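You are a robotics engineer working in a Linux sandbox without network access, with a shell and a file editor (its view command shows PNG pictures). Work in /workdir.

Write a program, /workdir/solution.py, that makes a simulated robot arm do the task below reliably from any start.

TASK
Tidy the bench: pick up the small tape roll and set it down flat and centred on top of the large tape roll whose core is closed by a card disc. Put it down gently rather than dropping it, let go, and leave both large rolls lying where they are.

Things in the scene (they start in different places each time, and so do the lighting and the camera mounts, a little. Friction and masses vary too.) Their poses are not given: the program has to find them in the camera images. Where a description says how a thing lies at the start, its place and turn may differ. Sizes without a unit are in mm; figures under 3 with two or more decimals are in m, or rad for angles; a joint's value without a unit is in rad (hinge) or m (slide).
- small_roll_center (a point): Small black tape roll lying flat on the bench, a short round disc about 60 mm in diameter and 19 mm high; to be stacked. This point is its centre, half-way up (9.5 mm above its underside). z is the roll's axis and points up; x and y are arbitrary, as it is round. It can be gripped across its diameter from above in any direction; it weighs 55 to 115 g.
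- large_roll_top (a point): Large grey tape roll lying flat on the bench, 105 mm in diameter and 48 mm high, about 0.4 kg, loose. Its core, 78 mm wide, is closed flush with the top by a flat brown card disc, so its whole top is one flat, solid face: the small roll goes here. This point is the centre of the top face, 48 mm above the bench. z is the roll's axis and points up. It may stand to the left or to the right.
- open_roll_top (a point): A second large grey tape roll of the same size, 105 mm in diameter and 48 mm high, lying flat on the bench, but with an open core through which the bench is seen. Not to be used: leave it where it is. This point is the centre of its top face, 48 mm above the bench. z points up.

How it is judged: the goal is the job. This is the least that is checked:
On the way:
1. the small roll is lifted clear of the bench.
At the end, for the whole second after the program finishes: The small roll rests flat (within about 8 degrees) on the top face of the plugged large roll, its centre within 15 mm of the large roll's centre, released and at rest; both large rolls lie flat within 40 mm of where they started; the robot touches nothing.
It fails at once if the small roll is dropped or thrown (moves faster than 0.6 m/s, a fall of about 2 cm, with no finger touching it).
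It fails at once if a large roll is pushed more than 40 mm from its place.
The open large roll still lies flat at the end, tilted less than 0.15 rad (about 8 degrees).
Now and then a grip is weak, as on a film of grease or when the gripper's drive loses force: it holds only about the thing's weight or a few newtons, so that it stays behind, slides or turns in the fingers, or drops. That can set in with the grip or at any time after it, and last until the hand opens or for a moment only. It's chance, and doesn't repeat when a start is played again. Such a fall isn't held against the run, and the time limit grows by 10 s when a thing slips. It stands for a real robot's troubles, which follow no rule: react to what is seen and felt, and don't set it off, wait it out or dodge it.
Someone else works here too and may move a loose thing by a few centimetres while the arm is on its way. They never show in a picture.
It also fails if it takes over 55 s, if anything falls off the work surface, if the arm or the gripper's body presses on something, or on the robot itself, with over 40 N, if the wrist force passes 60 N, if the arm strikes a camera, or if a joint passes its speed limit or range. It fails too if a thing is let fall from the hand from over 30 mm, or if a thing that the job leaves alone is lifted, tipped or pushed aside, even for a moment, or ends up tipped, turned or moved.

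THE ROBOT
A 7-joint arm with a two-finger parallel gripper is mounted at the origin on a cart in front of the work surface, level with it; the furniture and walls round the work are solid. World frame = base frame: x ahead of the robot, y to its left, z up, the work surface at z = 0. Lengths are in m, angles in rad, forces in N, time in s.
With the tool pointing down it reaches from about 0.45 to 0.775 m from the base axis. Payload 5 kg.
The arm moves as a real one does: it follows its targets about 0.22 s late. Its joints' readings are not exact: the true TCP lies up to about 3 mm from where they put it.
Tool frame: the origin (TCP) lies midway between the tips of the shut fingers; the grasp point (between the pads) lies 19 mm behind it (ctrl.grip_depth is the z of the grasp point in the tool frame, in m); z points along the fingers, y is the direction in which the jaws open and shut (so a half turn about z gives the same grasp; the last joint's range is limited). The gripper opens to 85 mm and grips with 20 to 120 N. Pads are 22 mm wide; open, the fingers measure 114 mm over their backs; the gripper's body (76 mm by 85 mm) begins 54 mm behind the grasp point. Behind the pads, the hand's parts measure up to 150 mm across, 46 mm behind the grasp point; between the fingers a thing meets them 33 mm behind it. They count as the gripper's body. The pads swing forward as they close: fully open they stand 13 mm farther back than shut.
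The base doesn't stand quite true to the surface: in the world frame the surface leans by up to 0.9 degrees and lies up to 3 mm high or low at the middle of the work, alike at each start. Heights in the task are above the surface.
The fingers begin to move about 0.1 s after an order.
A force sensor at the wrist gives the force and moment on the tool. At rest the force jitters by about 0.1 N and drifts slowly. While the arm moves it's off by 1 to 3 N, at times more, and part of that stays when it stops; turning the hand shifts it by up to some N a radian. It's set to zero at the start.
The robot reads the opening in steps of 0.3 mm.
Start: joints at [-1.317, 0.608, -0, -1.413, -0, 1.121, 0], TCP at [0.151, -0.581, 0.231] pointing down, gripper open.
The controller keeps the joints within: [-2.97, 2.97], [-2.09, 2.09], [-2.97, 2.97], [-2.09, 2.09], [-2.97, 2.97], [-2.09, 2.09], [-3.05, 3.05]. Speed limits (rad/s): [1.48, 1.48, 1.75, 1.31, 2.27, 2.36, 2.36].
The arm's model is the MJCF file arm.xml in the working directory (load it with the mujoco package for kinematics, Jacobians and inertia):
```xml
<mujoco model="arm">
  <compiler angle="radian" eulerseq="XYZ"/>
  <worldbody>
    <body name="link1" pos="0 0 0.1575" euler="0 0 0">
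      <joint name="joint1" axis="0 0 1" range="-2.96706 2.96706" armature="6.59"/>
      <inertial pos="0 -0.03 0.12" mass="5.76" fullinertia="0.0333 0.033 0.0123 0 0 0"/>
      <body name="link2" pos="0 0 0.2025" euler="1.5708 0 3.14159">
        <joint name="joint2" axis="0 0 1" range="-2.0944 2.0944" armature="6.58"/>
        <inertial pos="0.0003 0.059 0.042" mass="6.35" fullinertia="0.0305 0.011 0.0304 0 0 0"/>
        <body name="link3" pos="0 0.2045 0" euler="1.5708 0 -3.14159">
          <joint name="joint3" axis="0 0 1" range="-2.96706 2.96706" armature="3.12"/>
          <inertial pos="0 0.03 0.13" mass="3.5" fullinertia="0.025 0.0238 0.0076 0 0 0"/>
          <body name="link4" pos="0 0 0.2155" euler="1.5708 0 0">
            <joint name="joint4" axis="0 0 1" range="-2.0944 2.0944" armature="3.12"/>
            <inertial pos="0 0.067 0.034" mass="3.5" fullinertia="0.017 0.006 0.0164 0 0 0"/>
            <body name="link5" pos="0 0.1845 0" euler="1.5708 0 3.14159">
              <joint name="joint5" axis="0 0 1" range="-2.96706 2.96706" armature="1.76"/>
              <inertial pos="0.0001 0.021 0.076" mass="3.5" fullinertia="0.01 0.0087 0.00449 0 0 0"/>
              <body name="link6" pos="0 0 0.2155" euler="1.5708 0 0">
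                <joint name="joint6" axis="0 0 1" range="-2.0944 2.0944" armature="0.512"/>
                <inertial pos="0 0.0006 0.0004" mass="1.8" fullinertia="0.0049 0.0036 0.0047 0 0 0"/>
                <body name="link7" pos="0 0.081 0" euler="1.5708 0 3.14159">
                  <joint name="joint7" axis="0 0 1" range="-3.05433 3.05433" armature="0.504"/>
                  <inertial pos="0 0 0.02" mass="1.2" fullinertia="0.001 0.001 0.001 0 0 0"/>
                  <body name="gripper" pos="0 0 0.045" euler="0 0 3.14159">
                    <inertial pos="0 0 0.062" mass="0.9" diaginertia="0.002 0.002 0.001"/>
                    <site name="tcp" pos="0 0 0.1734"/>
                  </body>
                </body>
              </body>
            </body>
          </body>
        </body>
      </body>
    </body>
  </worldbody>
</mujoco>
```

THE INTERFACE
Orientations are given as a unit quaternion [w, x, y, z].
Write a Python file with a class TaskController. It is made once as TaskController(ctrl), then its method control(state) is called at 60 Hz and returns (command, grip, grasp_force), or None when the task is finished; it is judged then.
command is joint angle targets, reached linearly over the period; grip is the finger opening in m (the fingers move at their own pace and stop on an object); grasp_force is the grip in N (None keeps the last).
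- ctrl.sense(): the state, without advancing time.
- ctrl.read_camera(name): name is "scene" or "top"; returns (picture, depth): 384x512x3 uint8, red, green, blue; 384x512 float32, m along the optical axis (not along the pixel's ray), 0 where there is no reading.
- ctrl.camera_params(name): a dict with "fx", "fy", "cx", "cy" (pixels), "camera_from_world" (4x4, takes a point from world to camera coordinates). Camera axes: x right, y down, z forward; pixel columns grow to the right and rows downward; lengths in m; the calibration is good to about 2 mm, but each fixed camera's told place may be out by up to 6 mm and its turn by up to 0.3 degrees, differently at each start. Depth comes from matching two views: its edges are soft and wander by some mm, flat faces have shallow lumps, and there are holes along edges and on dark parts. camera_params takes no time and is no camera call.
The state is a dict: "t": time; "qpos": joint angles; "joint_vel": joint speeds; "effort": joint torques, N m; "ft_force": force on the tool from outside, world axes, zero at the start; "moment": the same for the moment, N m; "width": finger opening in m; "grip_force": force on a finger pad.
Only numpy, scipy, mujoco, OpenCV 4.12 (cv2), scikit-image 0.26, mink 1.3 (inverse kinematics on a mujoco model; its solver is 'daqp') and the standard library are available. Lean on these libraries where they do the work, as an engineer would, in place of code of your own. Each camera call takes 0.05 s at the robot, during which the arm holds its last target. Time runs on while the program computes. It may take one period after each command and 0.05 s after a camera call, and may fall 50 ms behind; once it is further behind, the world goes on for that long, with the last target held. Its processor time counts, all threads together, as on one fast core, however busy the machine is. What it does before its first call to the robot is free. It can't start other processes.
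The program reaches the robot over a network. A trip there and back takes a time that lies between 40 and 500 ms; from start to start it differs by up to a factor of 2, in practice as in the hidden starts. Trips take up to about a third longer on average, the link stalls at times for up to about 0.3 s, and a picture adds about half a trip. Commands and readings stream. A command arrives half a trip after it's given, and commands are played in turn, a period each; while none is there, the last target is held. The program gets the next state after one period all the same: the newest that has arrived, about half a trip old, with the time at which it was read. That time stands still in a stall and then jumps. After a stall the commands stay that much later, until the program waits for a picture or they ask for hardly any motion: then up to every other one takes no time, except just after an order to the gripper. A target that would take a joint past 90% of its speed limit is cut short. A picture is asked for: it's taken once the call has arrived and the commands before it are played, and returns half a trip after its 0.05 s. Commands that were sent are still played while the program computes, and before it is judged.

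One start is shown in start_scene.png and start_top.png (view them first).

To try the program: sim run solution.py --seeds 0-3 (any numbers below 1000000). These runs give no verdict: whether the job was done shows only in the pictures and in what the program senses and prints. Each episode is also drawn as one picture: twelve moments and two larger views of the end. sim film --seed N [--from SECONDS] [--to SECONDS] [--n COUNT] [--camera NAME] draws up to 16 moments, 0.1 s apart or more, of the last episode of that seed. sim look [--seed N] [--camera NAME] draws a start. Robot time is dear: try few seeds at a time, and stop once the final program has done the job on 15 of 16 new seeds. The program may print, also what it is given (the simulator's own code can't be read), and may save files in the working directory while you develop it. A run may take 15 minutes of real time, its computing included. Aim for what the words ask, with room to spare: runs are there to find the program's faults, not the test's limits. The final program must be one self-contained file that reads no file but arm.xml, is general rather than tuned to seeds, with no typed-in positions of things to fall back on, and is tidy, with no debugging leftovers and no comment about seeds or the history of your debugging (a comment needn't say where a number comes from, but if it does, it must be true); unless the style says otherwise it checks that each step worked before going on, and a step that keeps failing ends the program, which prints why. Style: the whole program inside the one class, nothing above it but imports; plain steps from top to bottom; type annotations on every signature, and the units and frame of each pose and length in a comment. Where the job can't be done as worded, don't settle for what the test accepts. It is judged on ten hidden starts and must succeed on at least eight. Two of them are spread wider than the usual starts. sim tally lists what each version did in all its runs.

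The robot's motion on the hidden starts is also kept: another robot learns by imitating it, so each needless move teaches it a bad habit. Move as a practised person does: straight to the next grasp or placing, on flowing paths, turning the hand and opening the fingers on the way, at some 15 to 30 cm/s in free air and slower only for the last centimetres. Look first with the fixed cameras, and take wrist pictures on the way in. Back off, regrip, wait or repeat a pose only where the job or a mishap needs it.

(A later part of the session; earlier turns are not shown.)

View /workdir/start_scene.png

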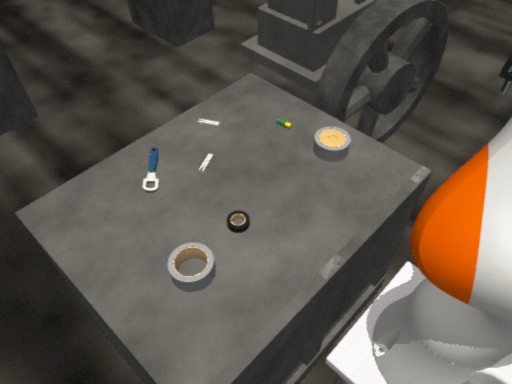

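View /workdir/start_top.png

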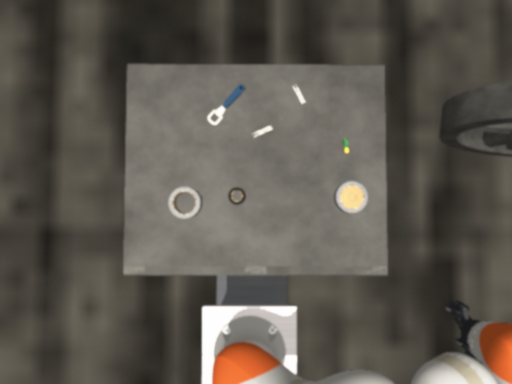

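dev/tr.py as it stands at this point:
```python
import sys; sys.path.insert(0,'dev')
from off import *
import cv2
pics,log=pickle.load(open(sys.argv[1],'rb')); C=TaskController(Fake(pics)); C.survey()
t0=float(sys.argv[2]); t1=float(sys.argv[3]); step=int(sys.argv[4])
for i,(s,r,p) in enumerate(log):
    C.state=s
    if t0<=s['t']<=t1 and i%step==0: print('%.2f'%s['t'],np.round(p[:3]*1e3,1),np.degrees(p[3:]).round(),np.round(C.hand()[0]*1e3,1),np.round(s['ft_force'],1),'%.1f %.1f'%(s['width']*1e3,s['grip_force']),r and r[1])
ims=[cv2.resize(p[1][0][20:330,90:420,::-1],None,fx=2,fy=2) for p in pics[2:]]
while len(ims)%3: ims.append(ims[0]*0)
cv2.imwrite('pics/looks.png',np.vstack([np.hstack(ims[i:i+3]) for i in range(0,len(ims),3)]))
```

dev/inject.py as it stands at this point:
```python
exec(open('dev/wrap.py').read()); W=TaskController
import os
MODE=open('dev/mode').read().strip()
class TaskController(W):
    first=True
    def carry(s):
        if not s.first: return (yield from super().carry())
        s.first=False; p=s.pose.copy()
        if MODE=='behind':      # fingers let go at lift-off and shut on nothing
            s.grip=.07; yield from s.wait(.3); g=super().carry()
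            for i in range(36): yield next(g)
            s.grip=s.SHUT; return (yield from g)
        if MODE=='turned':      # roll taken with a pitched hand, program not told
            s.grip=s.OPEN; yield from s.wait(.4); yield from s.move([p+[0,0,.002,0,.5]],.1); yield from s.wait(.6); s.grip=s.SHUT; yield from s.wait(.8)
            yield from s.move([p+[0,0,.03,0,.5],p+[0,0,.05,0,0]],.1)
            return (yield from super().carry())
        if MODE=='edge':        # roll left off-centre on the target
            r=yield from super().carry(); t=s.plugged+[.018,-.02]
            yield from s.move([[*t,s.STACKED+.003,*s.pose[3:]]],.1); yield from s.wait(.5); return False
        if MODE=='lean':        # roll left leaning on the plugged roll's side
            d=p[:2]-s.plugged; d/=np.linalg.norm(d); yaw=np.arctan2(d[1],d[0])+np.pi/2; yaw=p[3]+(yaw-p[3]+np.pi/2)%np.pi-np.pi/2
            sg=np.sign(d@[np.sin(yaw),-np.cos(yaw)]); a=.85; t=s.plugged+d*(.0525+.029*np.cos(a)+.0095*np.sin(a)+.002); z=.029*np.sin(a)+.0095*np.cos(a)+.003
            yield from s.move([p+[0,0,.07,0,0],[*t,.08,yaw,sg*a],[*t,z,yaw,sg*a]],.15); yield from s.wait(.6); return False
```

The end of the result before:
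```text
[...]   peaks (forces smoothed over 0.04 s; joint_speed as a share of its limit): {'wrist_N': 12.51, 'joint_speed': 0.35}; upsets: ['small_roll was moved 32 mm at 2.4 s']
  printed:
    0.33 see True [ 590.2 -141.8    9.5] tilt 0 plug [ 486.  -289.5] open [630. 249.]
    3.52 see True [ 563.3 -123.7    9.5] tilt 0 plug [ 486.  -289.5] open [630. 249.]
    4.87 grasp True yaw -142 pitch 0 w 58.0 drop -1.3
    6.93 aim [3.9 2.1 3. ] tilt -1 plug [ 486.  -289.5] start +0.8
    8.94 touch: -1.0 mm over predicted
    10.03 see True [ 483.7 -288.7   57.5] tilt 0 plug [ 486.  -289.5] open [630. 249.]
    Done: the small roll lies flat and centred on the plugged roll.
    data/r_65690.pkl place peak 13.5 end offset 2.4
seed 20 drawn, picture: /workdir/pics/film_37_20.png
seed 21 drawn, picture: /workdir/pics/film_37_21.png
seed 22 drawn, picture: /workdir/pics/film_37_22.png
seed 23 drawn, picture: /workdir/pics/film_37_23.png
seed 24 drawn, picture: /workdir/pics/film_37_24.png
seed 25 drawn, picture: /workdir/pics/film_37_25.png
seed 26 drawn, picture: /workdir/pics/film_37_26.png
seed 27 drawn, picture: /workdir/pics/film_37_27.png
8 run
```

```bash
cd /workdir; python3 dev/tr.py data/r_37730.pkl 4.5 5.5 2; python3 dev/tr.py data/r_65690.pkl 4.4 5.0 2
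cat >> dev/inject.py <<'E'
        if MODE.startswith('drop'):   # fingers part for a moment at a given distance from the target
            g=super().carry(); k=0; D=float(MODE[4:])
            while True:
                try: c=next(g)
                except StopIteration as e: r=e.value; break
                if k or np.linalg.norm(s.hand()[0][:2]-s.plugged)<D: k+=1
                yield (c[0],.07 if 0<k<16 else c[1],c[2])
            return r
E
echo drop0.15 > dev/mode; sim run dev/inject.py --seeds 22-23;  echo drop0.11 > dev/mode; sim run dev/inject.py --seeds 24
```

```text
4.53 [484.9 -30.8   7.5] [-140.    0.] [485.2 -30.9  33. ] [-0.   0.8  0.2] 85.0 0.0 0.085
4.56 [484.9 -30.8   7.5] [-140.    0.] [485.1 -30.8  29.3] [-0.1 -0.  -0.1] 85.0 0.0 0.085
4.57 [484.9 -30.8   7.5] [-140.    0.] [485.2 -30.8  28.4] [-0.2 -0.2 -0. ] 85.0 0.0 0.04
4.59 [484.9 -30.8   7.5] [-140.    0.] [485.1 -30.8  25.7] [ 0.1 -0.3 -0.4] 85.0 0.0 0.04
4.67 [484.9 -30.8   7.5] [-140.    0.] [485.  -30.8  18.7] [ 0.1  0.4 -0.6] 85.0 0.0 0.04
4.69 [484.9 -30.8   7.5] [-140.    0.] [485.  -30.8  16.9] [ 0.3 -0.1 -0.6] 85.0 0.0 0.04
4.69 [484.9 -30.8  10.5] [-140.    0.] [485.  -30.8  16.9] [ 0.3 -0.1 -0.6] 85.0 0.0 0.04
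4.69 [484.9 -30.8  10.5] [-140.    0.] [485.  -30.8  16.9] [ 0.3 -0.1 -0.6] 85.0 0.0 0.04
4.69 [484.9 -30.8  10.5] [-140.    0.] [485.  -30.8  16.9] [ 0.3 -0.1 -0.6] 85.0 0.0 0.04
4.69 [484.9 -30.8  10.5] [-140.    0.] [485.  -30.8  16.9] [ 0.3 -0.1 -0.6] 85.0 0.0 0.04
4.69 [484.9 -30.8  10.5] [-140.    0.] [485.  -30.8  16.9] [ 0.3 -0.1 -0.6] 85.0 0.0 0.04
4.69 [484.9 -30.8  10.5] [-140.    0.] [485.  -30.8  16.9] [ 0.3 -0.1 -0.6] 85.0 0.0 0.04
4.69 [484.9 -30.8  10.5] [-140.    0.] [485.  -30.8  16.9] [ 0.3 -0.1 -0.6] 85.0 0.0 0.04
4.96 [484.9 -30.8  10.5] [-140.    0.] [484.9 -30.8   8.6] [ 0.1  0.2 -0.1] 65.7 0.0 0.04
4.98 [484.9 -30.8  10.5] [-140.    0.] [485.  -30.8   8.4] [1.3 0.8 0.6] 62.4 0.0 0.04
5.01 [484.9 -30.8  10.5] [-140.    0.] [485.  -30.8   8.2] [ 0.4 -0.7  2.4] 58.5 1.9 0.04
5.06 [484.9 -30.8  11. ] [-140.    0.] [485.  -30.8   8.2] [-5.1  0.7 25. ] 58.0 17.2 0.04
5.08 [484.9 -30.8  12.2] [-140.    0.] [485.  -30.8   8.2] [-5.6  0.7 27.1] 58.0 17.4 0.04
5.11 [484.9 -30.8  14. ] [-140.    0.] [485.  -30.8   8.2] [-6.3  0.8 29.4] 58.0 17.6 0.04
5.16 [484.9 -30.8  16.5] [-140.    0.] [485.  -30.8   8.2] [-5.9  0.7 25.8] 58.0 17.2 0.04
5.18 [484.9 -30.8  19.7] [-140.    0.] [485.  -30.8   8.3] [-3.9  0.5 14.1] 58.0 18.3 0.04
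5.21 [484.9 -30.8  23.5] [-140.    0.] [485.  -30.8   8.5] [-0.4  0.2  1. ] 58.0 21.2 0.04
5.26 [484.9 -30.8  28. ] [-140.    0.] [485.  -30.8   8.9] [ 0.   0.1 -0.7] 58.0 21.6 0.04
5.29 [484.9 -30.8  33.2] [-140.    0.] [485.  -30.8   9.2] [ 0.  -0.2 -0.8] 58.0 21.6 0.04
5.33 [484.9 -30.8  39. ] [-140.    0.] [484.9 -30.8   9.4] [ 0.  -0.  -0.7] 58.0 21.6 0.04
5.35 [484.9 -30.8  45.5] [-140.    0.] [484.9 -30.8   9.6] [ 0.1 -0.  -0.4] 58.0 21.6 0.04
5.38 [484.9 -30.8  52.7] [-140.    0.] [484.9 -30.8   9.8] [ 0.1  0.  -0.4] 58.0 21.6 0.04
5.42 [484.9 -30.8  60.5] [-140.    0.] [484.9 -30.8  10. ] [ 0.1 -0.  -0.6] 58.0 21.6 0.04
5.45 [484.9 -30.7  68.5] [-140.    0.] [484.9 -30.8  10.1] [ 0.1 -0.  -0.6] 58.0 21.6 0.04
5.48 [484.9 -30.6  76.5] [-140.    0.] [484.9 -30.8  10.3] [ 0.2 -0.  -0.8] 58.0 21.6 0.04
4.41 [ 563.3 -123.7    7.5] [-142.    0.] [ 564.7 -124.6   27.8] [ 0.2  1.1 -0.4] 85.0 0.0 0.085
4.44 [ 563.3 -123.7    7.5] [-142.    0.] [ 564.3 -124.4   24.4] [-0.4  0.6 -0.5] 85.0 0.0 0.04
4.48 [ 563.3 -123.7    7.5] [-142.    0.] [ 564.  -124.2   20.4] [-0.3  0.4 -0.9] 85.0 0.0 0.04
4.50 [ 563.3 -123.7    7.5] [-142.    0.] [ 563.9 -124.1   19. ] [-0.3  0.5 -0.5] 85.0 0.0 0.04
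4.50 [ 563.3 -123.7    7.5] [-142.    0.] [ 563.9 -124.1   19. ] [-0.3  0.5 -0.5] 85.0 0.0 0.04
4.50 [ 563.3 -123.7   10.5] [-142.    0.] [ 563.9 -124.1   19. ] [-0.3  0.5 -0.5] 85.0 0.0 0.04
4.50 [ 563.3 -123.7   10.5] [-142.    0.] [ 563.9 -124.1   19. ] [-0.3  0.5 -0.5] 85.0 0.0 0.04
4.64 [ 563.3 -123.7   10.5] [-142.    0.] [ 563.4 -123.8   11.3] [-0.   0.2 -0.4] 85.0 0.0 0.04
4.67 [ 563.3 -123.7   10.5] [-142.    0.] [ 563.4 -123.8   10.4] [ 0.1  0.2 -0.4] 82.5 0.0 0.04
4.71 [ 563.3 -123.7   10.5] [-142.    0.] [ 563.3 -123.8    9.7] [-0.2  0.2 -0.4] 78.4 0.0 0.04
4.74 [ 563.3 -123.7   10.5] [-142.    0.] [ 563.3 -123.8    9.2] [-0.   0.1 -0.4] 74.0 0.0 0.04
4.78 [ 563.3 -123.7   10.5] [-142.    0.] [ 563.3 -123.8    8.7] [-0.1  0.2 -0.3] 68.2 0.0 0.04
4.82 [ 563.3 -123.7   10.5] [-142.    0.] [ 563.3 -123.7    8.4] [-0.9 -0.8  2.1] 63.5 1.4 0.04
4.85 [ 563.3 -123.7   10.5] [-142.    0.] [ 563.3 -123.8    8.2] [-0.5  1.2  1.6] 58.5 1.9 0.04
4.88 [ 563.3 -123.7   11. ] [-142.    0.] [ 563.3 -123.8    8.3] [-1.   0.3  4.8] 58.0 20.3 0.04
4.89 [ 563.3 -123.7   12.2] [-142.    0.] [ 563.3 -123.8    8.4] [-0.5 -0.   1.3] 57.7 21.2 0.04
4.92 [ 563.3 -123.7   14. ] [-142.    0.] [ 563.3 -123.8    8.6] [ 0.   0.1 -0.7] 57.7 21.6 0.04
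4.96 [ 563.3 -123.7   16.5] [-142.    0.] [ 563.3 -123.7    8.9] [ 0.   0.1 -0.8] 57.7 21.6 0.04
seed 22: ran (15.93 s, 0.23 s of it while the program computed)
  peaks (forces smoothed over 0.04 s; joint_speed as a share of its limit): {'wrist_N': 26.22, 'joint_speed': 0.42}
  printed:
    0.44 see True [484.6 -31.2   9.5] tilt 0 plug [465.  298.5] open [ 489. -174.]
    3.75 see True [485.2 -31.1   9.5] tilt 0 plug [465.  298.5] open [ 486. -174.]
    4.97 grasp True yaw -140 pitch 0 w 58.0 drop -1.4
    The roll slipped out of the fingers.
    7.88 touch: 38.9 mm over predicted
    8.74 see True [467.8 271.7  57.5] tilt 0 plug [465.  298.5] open [ 489. -174.]
    10.40 grasp True yaw -118 pitch 0 w 57.7 drop 0.1
    11.47 aim [ 0.6 -1.8 -0.5] tilt 2 plug [465.  298.5] start +1.3
    13.32 touch: -0.0 mm over predicted
    14.50 see True [464.7 298.7  57.5] tilt 0 plug [465.  298.5] open [ 489. -177.]
    Done: the small roll lies flat and centred on the plugged roll.
    data/r_37730.pkl place peak 15.7 end offset 0.3
seed 23: ran (17.11 s, 0.26 s of it while the program computed)
  peaks (forces smoothed over 0.04 s; joint_speed as a share of its limit): {'wrist_N': 14.62, 'joint_speed': 0.42}; upsets: ['small_roll was moved 27 mm at 3.2 s']
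  printed:
    0.47 see True [553.3 106.3   9.5] tilt 0 plug [ 610.5 -137. ] open [543. 279.]
    4.39 see True [573.2 123.5   9.5] tilt 0 plug [ 610.5 -137. ] open [543. 279.]
    5.79 grasp True yaw -124 pitch 0 w 58.0 drop 0.2
    The roll slipped out of the fingers.
    8.43 touch: 37.3 mm over predicted
    9.37 see True [600.7 -98.4  57.5] tilt 0 plug [ 610.5 -137. ] open [543. 279.]
    11.01 grasp True yaw -136 pitch 0 w 58.0 drop -1.4
    12.34 aim [-2.7  0.2  0.4] tilt -3 plug [ 610.5 -137. ] start +2.0
    14.51 touch: 0.5 mm over predicted
    15.67 see True [ 612.1 -139.    57.5] tilt 0 plug [ 610.5 -137. ] open [543. 279.]
    Done: the small roll lies flat and centred on the plugged roll.
    data/r_68156.pkl place peak 14.9 end offset 2.6
seed 22 drawn, picture: /workdir/pics/film_39_22.png
seed 23 drawn, picture: /workdir/pics/film_39_23.png
2 run
seed 24: ran (16.27 s, 0.25 s of it while the program computed)
  peaks (forces smoothed over 0.04 s; joint_speed as a share of its limit): {'wrist_N': 13.32, 'joint_speed': 0.41}; upsets: ['small_roll was moved 35 mm at 2.5 s']
  printed:
    0.41 see True [490.  -57.2   9.5] tilt 0 plug [ 509.5 -278. ] open [549. 201.]
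    3.62 see True [458.8 -71.5   9.5] tilt 0 plug [ 509.5 -278. ] open [549. 201.]
    5.07 grasp True yaw -145 pitch 0 w 58.0 drop 0.0
    The roll slipped out of the fingers.
    7.46 touch: 37.5 mm over predicted
    8.33 see True [ 510.4 -255.4   57.5] tilt 0 plug [ 509.5 -278. ] open [549. 201.]
    9.69 grasp True yaw -148 pitch 0 w 57.7 drop 0.0
    10.76 aim [-0.1  1.8 -2.9] tilt -2 plug [ 509.5 -278. ] start +4.2
    13.74 touch: 0.3 mm over predicted
    14.85 see True [ 510.5 -279.8   57.5] tilt 0 plug [ 509.5 -278. ] open [549. 201.]
    Done: the small roll lies flat and centred on the plugged roll.
    data/r_16314.pkl place peak 14.2 end offset 2.1
seed 24 drawn, picture: /workdir/pics/film_40_24.png
1 run
```

```bash
cd /workdir; echo drop0.18 > dev/mode; sim run dev/inject.py --seeds 22-23;  echo drop0.21 > dev/mode; sim run dev/inject.py --seeds 26
```

```text
seed 22: ran (17.97 s, 0.26 s of it while the program computed)
  peaks (forces smoothed over 0.04 s; joint_speed as a share of its limit): {'wrist_N': 28.43, 'joint_speed': 0.42}
  printed:
    0.44 see True [484.6 -31.2   9.5] tilt 0 plug [465.  298.5] open [ 489. -174.]
    3.75 see True [485.2 -31.1   9.5] tilt 0 plug [465.  298.5] open [ 486. -174.]
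    5.02 grasp True yaw -140 pitch 0 w 58.0 drop -1.3
    The roll slipped out of the fingers.
    7.92 touch: 38.8 mm over predicted
    8.83 see True [455.8 166.4   9.5] tilt 0 plug [465.  298.5] open [ 489. -177.]
    10.21 see True [455.4 166.    9.5] tilt 0 plug [465.  298.5] open [ 489. -177.]
    11.53 grasp True yaw -143 pitch 0 w 58.0 drop 0.1
    13.41 aim [-0.8 -2.2  1. ] tilt -1 plug [465.  298.5] start +0.8
    15.42 touch: -0.5 mm over predicted
    16.54 see True [464.  299.9  57.5] tilt 0 plug [465.  298.5] open [ 489. -177.]
    Done: the small roll lies flat and centred on the plugged roll.
    data/r_37730.pkl place peak 16.4 end offset 1.7
seed 23: ran (18.47 s, 0.27 s of it while the program computed)
  peaks (forces smoothed over 0.04 s; joint_speed as a share of its limit): {'wrist_N': 13.15, 'joint_speed': 0.42}; upsets: ['small_roll was moved 27 mm at 3.2 s']
  printed:
    0.47 see True [553.3 106.3   9.5] tilt 0 plug [ 610.5 -137. ] open [543. 279.]
    4.40 see True [573.7 123.    9.5] tilt 0 plug [ 610.5 -137. ] open [543. 279.]
    5.80 grasp True yaw -124 pitch 0 w 58.0 drop 0.2
    The roll slipped out of the fingers.
    8.47 touch: 37.3 mm over predicted
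    9.39 see True [594.9 -10.7   9.5] tilt 0 plug [ 610.5 -137. ] open [543. 279.]
    10.65 see True [595.1 -10.7   9.5] tilt 0 plug [ 610.5 -137. ] open [543. 279.]
    12.02 grasp True yaw -131 pitch 0 w 57.7 drop 0.1
    13.93 aim [-2.1  0.5  1.2] tilt -0 plug [ 610.5 -137. ] start +0.8
    15.89 touch: -0.4 mm over predicted
    17.04 see True [ 610.2 -138.2   57.5] tilt 0 plug [ 610.5 -137. ] open [543. 279.]
    Done: the small roll lies flat and centred on the plugged roll.
    data/r_68156.pkl place peak 13.6 end offset 1.2
seed 22 drawn, picture: /workdir/pics/film_42_22.png
seed 23 drawn, picture: /workdir/pics/film_42_23.png
2 run
seed 26: ran (18.72 s, 0.22 s of it while the program computed)
  peaks (forces smoothed over 0.04 s; joint_speed as a share of its limit): {'wrist_N': 17.19, 'joint_speed': 0.46}
  printed:
    0.46 see True [419.4 -51.5   9.5] tilt 0 plug [480.  258.5] open [ 576. -231.]
    3.62 see True [419.5 -51.3   9.5] tilt 0 plug [480.  258.5] open [ 576. -231.]
    4.86 grasp True yaw -146 pitch 0 w 57.7 drop 0.1
    The roll slipped out of the fingers.
    7.52 touch: 37.4 mm over predicted
    8.45 see True [463.8 158.2   9.5] tilt 0 plug [480.  258.5] open [ 573. -231.]
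    10.16 see True [463.4 157.6   9.5] tilt 0 plug [480.  258.5] open [ 576. -231.]
    11.78 grasp True yaw -189 pitch 0 w 58.0 drop -0.1
    14.06 aim [0.6 1.4 1. ] tilt 2 plug [480.  258.5] start +0.8
    16.08 touch: -0.6 mm over predicted
    17.27 see True [478.9 259.1  57.5] tilt 0 plug [480.  258.5] open [ 573. -231.]
    Done: the small roll lies flat and centred on the plugged roll.
    data/r_32585.pkl place peak 17.5 end offset 1.2
seed 26 drawn, picture: /workdir/pics/film_43_26.png
1 run
```

```bash
cd /workdir; sed -i 's/a=.85;/a=1.15;/; s/np.sin(a)+.002); z/np.sin(a)+.0005); z/' dev/inject.py; cat >> dev/inject.py <<'E'
        if MODE=='blind':
            s.blind=True; return False
    blind=False
    def update(s,v):
        if s.blind: s.blind=False; return False
        return super().update(v)
E
echo lean > dev/mode; sim run dev/inject.py --seeds 1; echo blind > dev/mode; sim run dev/inject.py --seeds 5
```

```text
seed 1: ran (28.99 s, 0.16 s of it while the program computed)
  peaks (forces smoothed over 0.04 s; joint_speed as a share of its limit): {'wrist_N': 6.48, 'joint_speed': 0.47}
  printed:
    0.33 see True [592.3  89.1   9.5] tilt 0 plug [ 599.  -177.5] open [576. 222.]
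    4.15 see True [591.9  89.9   9.5] tilt 0 plug [ 599.  -177.5] open [576. 222.]
    5.42 grasp True yaw -145 pitch 0 w 58.0 drop 0.0
    14.53 see True [ 600.2 -106.2   30.7] tilt 61 plug [ 599.  -177.5] open [576. 222.]
    15.41 see True [ 600.  -104.9   29.9] tilt 59 plug [ 599.  -177.5] open [576. 222.]
    18.62 grasp True yaw -182 pitch 30 w 57.7 drop 0.1
    The roll is tilted in the fingers: levelling it.
    20.98 aim [ 2.6 -0.3 -3.2] tilt 29 plug [ 599.  -177.5] start +7.7
    25.37 touch: 4.4 mm over predicted
    27.56 see True [ 595.7 -174.7   57.5] tilt 0 plug [ 599.  -177.5] open [576. 222.]
    Done: the small roll lies flat and centred on the plugged roll.
    data/r_27391.pkl place peak 6.8 end offset 4.3
seed 1 drawn, picture: /workdir/pics/film_44_1.png
1 run
seed 5: ran (21.07 s, 0.35 s of it while the program computed)
  peaks (forces smoothed over 0.04 s; joint_speed as a share of its limit): {'wrist_N': 15.67, 'joint_speed': 0.39}
  printed:
    0.49 see True [550.9 -63.9   9.5] tilt 0 plug [520.  142.5] open [ 558. -198.]
    3.84 see True [550.9 -64.    9.5] tilt 0 plug [520.  142.5] open [ 558. -198.]
    5.09 grasp True yaw -140 pitch 0 w 58.0 drop -0.1
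    The small roll is out of sight: moving aside to look.
    10.01 see True [552.1 -62.4   9.5] tilt 0 plug [520.  142.5] open [ 558. -198.]
    13.31 see True [552.4 -62.2   9.5] tilt 0 plug [520.  142.5] open [ 561. -198.]
    14.55 grasp True yaw -139 pitch 0 w 58.0 drop -0.1
    16.68 aim [ 2.6 -0.6  0.3] tilt -1 plug [520.  142.5] start +0.8
    18.55 touch: -0.7 mm over predicted
    19.65 see True [519.1 144.8  57.5] tilt 0 plug [520.  142.5] open [ 558. -198.]
    Done: the small roll lies flat and centred on the plugged roll.
    data/r_25153.pkl place peak 16.7 end offset 2.4
seed 5 drawn, picture: /workdir/pics/film_45_5.png
1 run
```

View /workdir/pics/film_44_1.png

```bash
cd /workdir; sed -n 1,70p solution.py; sed -n 326,540p solution.py; awk 'length>120' solution.py
```

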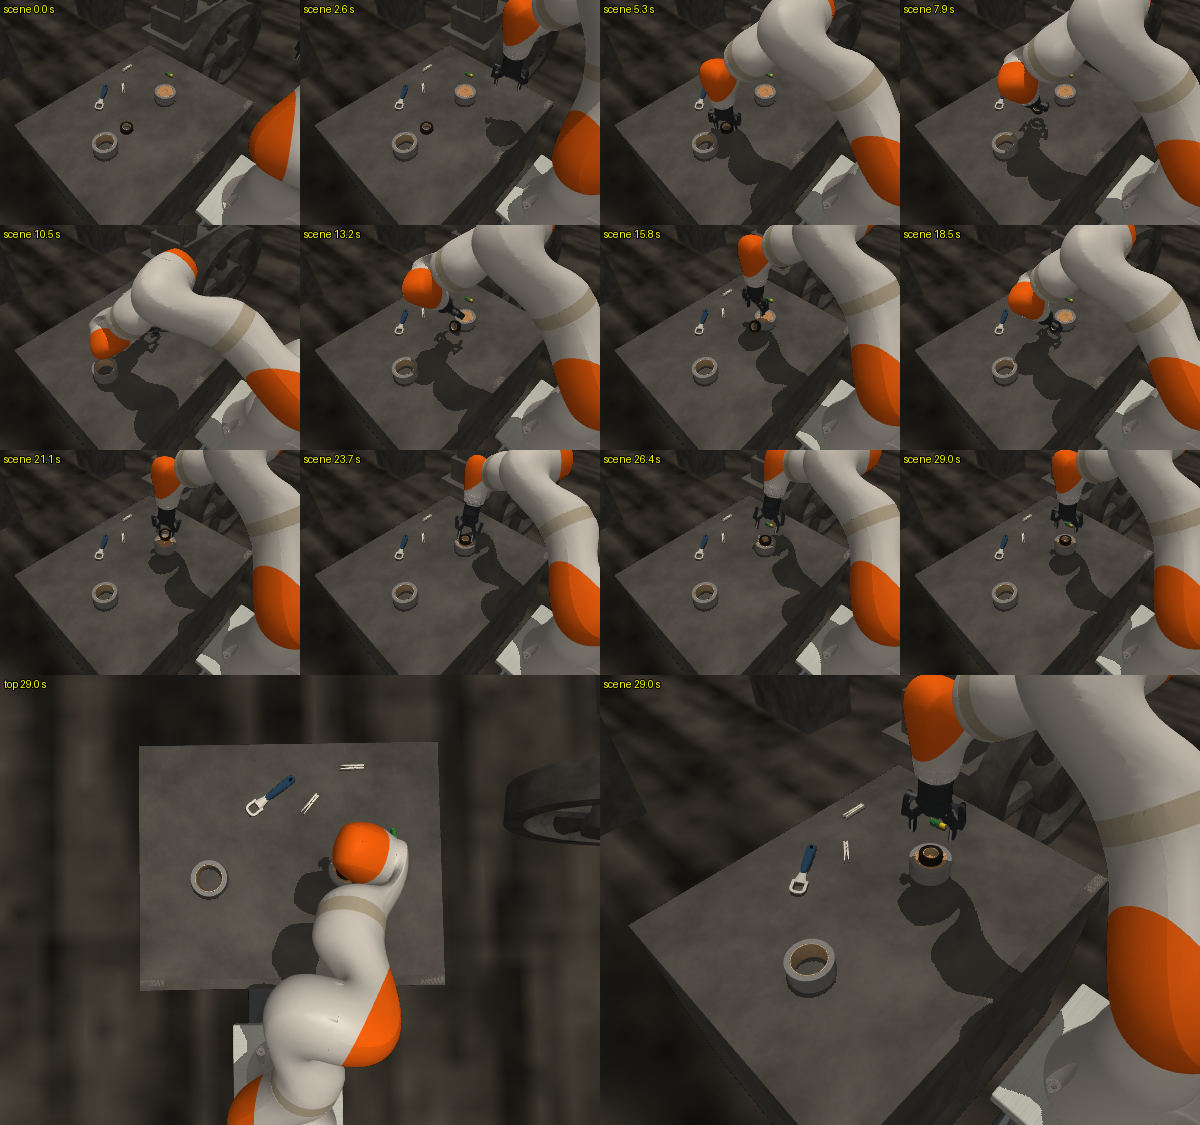

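```text
from typing import Any, Callable, Generator, Optional

import cv2
import mink
import mujoco
import numpy as np
from scipy.ndimage import gaussian_filter1d
from scipy.optimize import least_squares
from scipy.spatial import cKDTree
from scipy.spatial.transform import Rotation


class TaskController:
    """Stacks the small tape roll on the large roll whose core is closed by a card disc.

    Lengths are in m, angles in rad, forces in N and times in s.
    Places are in the bench frame: world x and y, and the height above the (slightly leaning) bench.
    A hand pose is [x, y, height, yaw, pitch]: the place of the hold point (where the centre of the
    gripped roll sits), the heading of the jaw axis from world x, and the turn about the jaw axis
    (0 with the fingers straight down).
    Each step is a generator that yields one command per control period.
    """

    Steps = Generator[tuple, None, Any]
    PERIOD = 1 / 60  # s

    # Outer radius, radius of the edge of the brown core, and height of the rolls, m.
    SMALL_RADIUS, SMALL_CORE, SMALL_HEIGHT = 0.029, 0.021, 0.019
    LARGE_RADIUS, LARGE_CORE, LARGE_HEIGHT = 0.0525, 0.039, 0.048
    STACKED = LARGE_HEIGHT + SMALL_HEIGHT / 2  # height of the small roll's centre when stacked, m

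    AREA_MIDDLE = np.array([0.6, 0.0])  # middle of the searched area, world x and y, m
    AREA_HALF = np.array([0.3, 0.45])  # half its size along world x and y, m
    INNER_REACH = 0.45  # paths keep this far from the base axis, m

    HOLD_POINT = 0.0095  # behind the TCP along the tool's z, m
    GRASP_LOOK = 0.058  # hold point above the small roll's centre for the last look at it, m
    PLACE_LOOK = 0.095  # hold point above the bench for the last look at the large roll, m
    TRAVEL = 0.110  # hold point above the bench between the rolls, m
    LEASH = 0.0008  # how far the target may lead the stiff arm when feeling for contact, m

    OPEN, SHUT = 0.085, 0.040  # finger openings, m
    GRIP_FORCE, TOUCH_FORCE, BUMP_FORCE = 20.0, 1.2, 8.0  # N
    FAST, CARRY, SLOW = 0.28, 0.24, 0.12  # m/s
    ACCELERATION = 0.6  # m/s^2
    TILTED = np.radians(12)  # a roll seen to lean more than this is not flat
    CENTRED = 0.008  # largest accepted distance between the stacked rolls' axes, m
    ATTEMPTS, LAST_ATTEMPT_AT = 5, 44.0  # count, s

    def __init__(self, ctrl: Any) -> None:
        self.ctrl = ctrl
        model = mujoco.MjModel.from_xml_path("arm.xml")
        self.commanded = mink.Configuration(model)
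        self.sensed = mink.Configuration(model)
        self.hand_task = mink.FrameTask("tcp", "site", position_cost=10.0, orientation_cost=1.0)
        self.elbow_task = mink.PostureTask(model, cost=np.array([0, 0, 0.05, 0, 0, 0, 0]))
        self.elbow_task.set_target(np.zeros(model.nq))
        self.limits = [mink.ConfigurationLimit(model, min_distance_from_limits=0.03)]

        self.lean = np.zeros(2)  # rise of the bench along world x and y, m per m
        self.shifts = {"top": np.zeros(2), "scene": np.zeros(2)}  # added to each camera's x and y, m
        self.planes: dict[str, np.ndarray] = {}  # the bench as each camera sees it, see fit_bench
        self.eye = np.linalg.inv(ctrl.camera_params("scene")["camera_from_world"])[:2, 3]  # world x, y, m
        self.plugged: Optional[np.ndarray] = None  # x and y of the plugged roll's axis, m
        self.hollow: Optional[np.ndarray] = None  # x and y of the open roll's axis, m
        self.centre = np.zeros(3)  # the small roll's centre, bench frame, m
        self.axis = np.zeros(3)  # the small roll's upward unit axis, bench frame
        self.clutter = np.empty((0, 3))  # points of the other things on the bench, bench frame, m
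        self.held_width = 0.0  # finger opening on the small roll, m
        self.held_drop = 0.0  # how far its centre sits below the hold point, m
        turn = Rotation.from_euler("ZXY", [self.pose[3] + np.pi / 2, np.pi, self.pose[4]]).as_matrix()
        place = self.pose[:3] + [0, 0, self.lean @ (self.pose[:2] - self.AREA_MIDDLE)]
        tcp = place + self.HOLD_POINT * turn[:, 2]  # world frame, m
        self.hand_task.set_target(mink.SE3.from_rotation_and_translation(mink.SO3.from_matrix(turn), tcp))
        for _ in range(2):
            rates = mink.solve_ik(self.commanded, [self.hand_task, self.elbow_task], self.PERIOD, "daqp",
                                  damping=1e-3, limits=self.limits)
            self.commanded.integrate_inplace(rates, self.PERIOD)
        return self.commanded.q.copy(), self.grip, self.GRIP_FORCE

    def wait(self, seconds: float) -> Steps:
        for _ in range(round(seconds / self.PERIOD)):
            yield self.command()

    def plan(self, poses: list) -> tuple[np.ndarray, np.ndarray]:
        """A path of hand poses from the present one with its corners rounded, and the way along it, m."""
        scale = np.array([1, 1, 1, 0.2, 0.5])  # turns count as travel, m per rad
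        corners = np.array([self.pose, *poses])
        way = np.append(0, np.cumsum(np.linalg.norm(np.diff(corners, axis=0) * scale, axis=1)))
        marks = np.linspace(0, way[-1], int(way[-1] / 0.001) + 2)
        path = np.column_stack([np.interp(marks, way, column) for column in corners.T])
        reach = np.linalg.norm(path[:, :2], axis=1)
        path[:, :2] *= np.maximum(1, min(self.INNER_REACH, reach[0], reach[-1]) / reach)[:, None]
        blend = min(18, len(path) // 8 + 1)  # in steps of 0.001 m
        padded = np.pad(path, ((4 * blend, 4 * blend), (0, 0)), "reflect", reflect_type="odd")
        path = gaussian_filter1d(padded, blend, axis=0)[4 * blend:-4 * blend]
        return path, np.append(0, np.cumsum(np.linalg.norm(np.diff(path, axis=0) * scale, axis=1)))

    def move(self, poses: list, speed: float, alarm: Optional[Callable[[], bool]] = None) -> Steps:
        """Flows through the hand poses, or brakes on an alarm. Returns whether there was no alarm."""
        path, way = self.plan(poses)
        done = pace = 0.0  # m, m/s
        alarmed = False
        while done < way[-1]:
            alarmed = alarmed or (alarm is not None and alarm())
            if alarmed:
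                pace -= 4 * self.ACCELERATION * self.PERIOD
                if pace <= 0:
                    break
            else:
                braking = np.sqrt(2 * self.ACCELERATION * (way[-1] - done))
                pace = min(pace + self.ACCELERATION * self.PERIOD, speed, braking)
            done += pace * self.PERIOD
            self.pose = np.array([np.interp(done, way, column) for column in path.T])
            yield self.command()
        return not alarmed

    # ------------------------------------------------------------------ vision

    def look(self, name: str) -> dict:
        """Takes a picture and gives each pixel its place above the bench as that camera sees it."""
        picture, depth = self.ctrl.read_camera(name)
        self.state = self.ctrl.sense()
        view = dict(self.ctrl.camera_params(name), name=name)
        world_from_camera = np.linalg.inv(view["camera_from_world"]).astype(np.float32)
        row, column = np.indices(depth.shape, dtype=np.float32)
        rays = np.dstack([(column - view["cx"]) / view["fx"], (row - view["cy"]) / view["fy"], np.ones_like(row)])
        points = cv2.transform((rays * depth[..., None]).astype(np.float32), world_from_camera[:3])

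        terms = np.dstack([points[..., :2] - self.AREA_MIDDLE, np.ones_like(row)])
        in_area = (depth > 0) & (abs(terms[..., :2]) < self.AREA_HALF).all(axis=2)
        if name not in self.planes:
            self.planes[name] = self.fit_bench(terms[in_area][::5], points[in_area][::5, 2])
        points[..., 2] = np.where(depth > 0, points[..., 2] - terms @ self.planes[name], np.nan)

        view.update(points=points, in_area=in_area, hand=self.hand()[0],
                    layers=np.dstack([picture, points[..., 2]]).astype(np.float32))
        return view

    def fit_bench(self, terms: np.ndarray, z: np.ndarray) -> np.ndarray:
        """The bench's rise along world x and y (m per m) and its world z at the middle of the area (m)."""
        plane = np.zeros(3)
        for band in (0.025, 0.010, 0.005, 0.005):
            near = abs(terms @ plane - z) < band
            plane = np.linalg.lstsq(terms[near], z[near], rcond=None)[0]
        return plane

    def update(self, view: dict) -> bool:
        """Takes over what a picture shows of the rolls. Returns whether all three are now known."""
        plugged = self.find_plugged(view)
        hollow = self.find_face(view, self.LARGE_CORE, self.hollow)
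        self.plugged = self.plugged if plugged is None else plugged
        self.hollow = self.hollow if hollow is None else hollow
        small = None if self.hollow is None else self.find_small(view)
        if small is None:
            return False
        self.centre, self.axis = small
        if self.tilt() < self.TILTED:
            self.axis = np.array([0.0, 0.0, 1.0])
            self.centre[2] = self.resting_height(self.centre[2])
        return True

    def rectify(self, view: dict, height: float, middle: np.ndarray, half: np.ndarray,
                cell: float) -> tuple[np.ndarray, np.ndarray]:
        """Projects a picture on a level grid at a height: each cell's x and y, and its colour and seen height."""
        ticks = [m + cell * np.arange(-round(h / cell), round(h / cell) + 1) for m, h in zip(middle, half)]
        grid = np.dstack(np.meshgrid(*ticks, indexing="ij"))
        xy = grid - self.shifts[view["name"]]
        plane = self.planes[view["name"]]
        z = (xy - self.AREA_MIDDLE) @ plane[:2] + plane[2] + height
        seen = cv2.transform(np.dstack([xy, z]), view["camera_from_world"][:3])  # camera frame, m
        pixels = seen[..., :2] / seen[..., 2:] * [view["fx"], view["fy"]] + [view["cx"], view["cy"]]
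        return grid, cv2.remap(view["layers"], pixels.astype(np.float32), None, cv2.INTER_LINEAR)

    def find_face(self, view: dict, hole: float, last: Optional[np.ndarray]) -> Optional[np.ndarray]:
        """Rough x and y of a large roll's top face with a hole of this radius, near its last place if known."""
        cell, size = 0.003, 21  # m, cells from the middle of the template to its edge
        middle, half = (self.AREA_MIDDLE, self.AREA_HALF) if last is None else (last, np.full(2, 0.135))
        grid, layers = self.rectify(view, self.LARGE_HEIGHT, middle, half, cell)
        above = layers[..., 3] - self.LARGE_HEIGHT
        evidence = np.select([abs(above) < 0.008, above < 0], [1.0, -1.0])  # hidden cells count for nothing
        radius = np.hypot(*np.mgrid[-size:size + 1, -size:size + 1]) * cell
        face = (radius >= hole) & (radius < self.LARGE_RADIUS)
        rest = (radius < size * cell) & ~face
        score = cv2.filter2D(evidence, -1, face / face.sum() - rest / rest.sum()) / 2
        if last is not None:
            score[np.linalg.norm(grid - last, axis=2) > 0.075] = 0
        best = np.unravel_index(score.argmax(), score.shape)
        return grid[best] if score[best] > 0.35 else None

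    def find_core(self, view: dict, top: np.ndarray, radius: float, mix: list) -> Optional[np.ndarray]:
        """Exact x and y of the round edge of a core near a rough top centre; mix weighs red, green and blue."""
        cell = 0.001  # m
        grid, layers = self.rectify(view, top[2], top[:2], np.full(2, radius + 0.02), cell)
        tone = cv2.GaussianBlur(np.log(layers[..., :3] + 10) @ np.float32(mix), (0, 0), 1.0)
        slopes = np.array(np.gradient(tone))
        slopes /= np.linalg.norm(slopes, axis=0) + 0.02
        slopes[:, layers[..., 3] > top[2] + 0.012] = 0
        size = int(radius / cell) + 5
        offsets = np.mgrid[-size:size + 1, -size:size + 1] * cell
        ring = np.exp(-0.5 * ((np.hypot(*offsets) - radius) / cell) ** 2)
        score = -sum(cv2.filter2D(s, -1, o / radius * ring / ring.sum()) for s, o in zip(slopes, offsets))
        score[np.linalg.norm(grid - top[:2], axis=2) > 0.016] = 0
        best = np.unravel_index(score.argmax(), score.shape)
        return grid[best] if score[best] > 0.25 else None

    def find_plugged(self, view: dict) -> Optional[np.ndarray]:
        """The x and y of the plugged roll: a solid face at its height that is browner inside its core."""
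        rough = self.find_face(view, 0.0, self.plugged)
        if rough is None:
            return None
        found = self.find_core(view, np.append(rough, self.LARGE_HEIGHT), self.LARGE_CORE, [1, 0, -1])
        if found is not None and self.plugged is not None and np.linalg.norm(found - self.plugged) < 0.004:
            return self.plugged  # not moved, and the earlier view was the clearer one
        return found

    def loose_points(self, view: dict) -> np.ndarray:
        """Seen points (bench frame, m) of whatever is neither bench, large roll nor robot."""
        height = cv2.medianBlur(np.nan_to_num(view["points"][..., 2]), 3)
        points = view["points"][view["in_area"] & (height > 0.006)] + [*self.shifts[view["name"]], 0]
        x, y, z = ((points - view["hand"]) @ self.hand()[1]).T  # tool axes, from the hold point
        fingers = (z < 0.010) & (abs(y) > self.state["width"] / 2 - 0.006) & (abs(y) < 0.09) & (abs(x) < 0.025)
        palm = (z < -0.035) & (np.hypot(x, y) < 0.09)
        keep = ~fingers & ~palm & (points[:, 2] < view["hand"][2] + 0.035) & (points[:, 2] < 0.19)
        for roll in (self.plugged, self.hollow):
            beside = np.linalg.norm(points[:, :2] - roll, axis=1) > self.LARGE_RADIUS + 0.008
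            keep &= beside | (points[:, 2] > self.LARGE_HEIGHT + 0.007)
        return points[keep]

    def ring_distance(self, ring: np.ndarray, hinges: np.ndarray, points: np.ndarray) -> np.ndarray:
        """Signed distances (m) of points from a small roll given as [x, y, height, its turns about the hinges]."""
        axis = Rotation.from_rotvec(ring[3:] @ hinges).as_matrix()[:, 2]
        along = (points - ring[:3]) @ axis
        across = np.linalg.norm(points - ring[:3] - along[:, None] * axis, axis=1)
        wall = 0.011  # m
        beyond = np.array([abs(across - self.SMALL_RADIUS + wall / 2) - wall / 2, abs(along) - self.SMALL_HEIGHT / 2])
        return np.linalg.norm(np.maximum(beyond, 0), axis=0) + np.minimum(beyond.max(axis=0), 0)

    def find_small(self, view: dict, held: bool = False) -> Optional[tuple[np.ndarray, np.ndarray]]:
        """The small roll's centre (bench frame, m) and upward axis, lying anywhere or held in the fingers."""
        points = self.loose_points(view)
        hinges = np.eye(3)[:2]
        if held:
            points = points[np.linalg.norm(points - view["hand"], axis=1) < 0.045]
            hinges = np.array([[np.cos(self.pose[3]), np.sin(self.pose[3]), 0.0]])  # it turns only about the jaws

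        # The densest cluster of raised points is the first guess for a ring fitted to the depth.
        raised = points[points[:, 2] > 0.012]
        if len(raised) < 40:
            return None
        tree = cKDTree(raised)
        densest = raised[tree.query_ball_point(raised, 0.045, return_length=True).argmax()]
        guess = raised[tree.query_ball_point(densest, 0.055)].mean(axis=0) - [0, 0, 0.004]
        points = points[np.linalg.norm(points - guess, axis=1) < 0.042]
        if len(points) < 60:
            return None
        fits = [least_squares(self.ring_distance, [*guess, *turns], args=(hinges, points), loss="cauchy",
                              f_scale=0.002, x_scale=[0.03] * 3 + [1] * len(hinges), max_nfev=20, ftol=1e-4)
                for turns in (np.zeros(len(hinges)), *np.eye(len(hinges)), *-np.eye(len(hinges)))]
        fit = fits[np.argmin([each.cost for each in fits])]
        if np.mean(abs(fit.fun) < 0.004) < 0.55:
            return None
        centre = fit.x[:3] + [0, 0, 0.0012]  # soft depth edges make the narrow ring look a little low
        axis = Rotation.from_rotvec(fit.x[3:] @ hinges).as_matrix()[:, 2]
        axis *= np.sign(axis[2])

        # Lying flat, the bright edge of its core gives a sharper place than the depth does.
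        if axis[2] > np.cos(self.TILTED):
            expected = view["hand"][2] - self.held_drop if held else self.resting_height(centre[2])
            top = (expected if abs(expected - centre[2]) < 0.004 else centre[2]) + self.SMALL_HEIGHT / 2
            core = self.find_core(view, np.append(centre[:2], top), self.SMALL_CORE, [1, 0, 0])
            if core is None:
                return None
            centre[:2] = core
        return centre, axis
```

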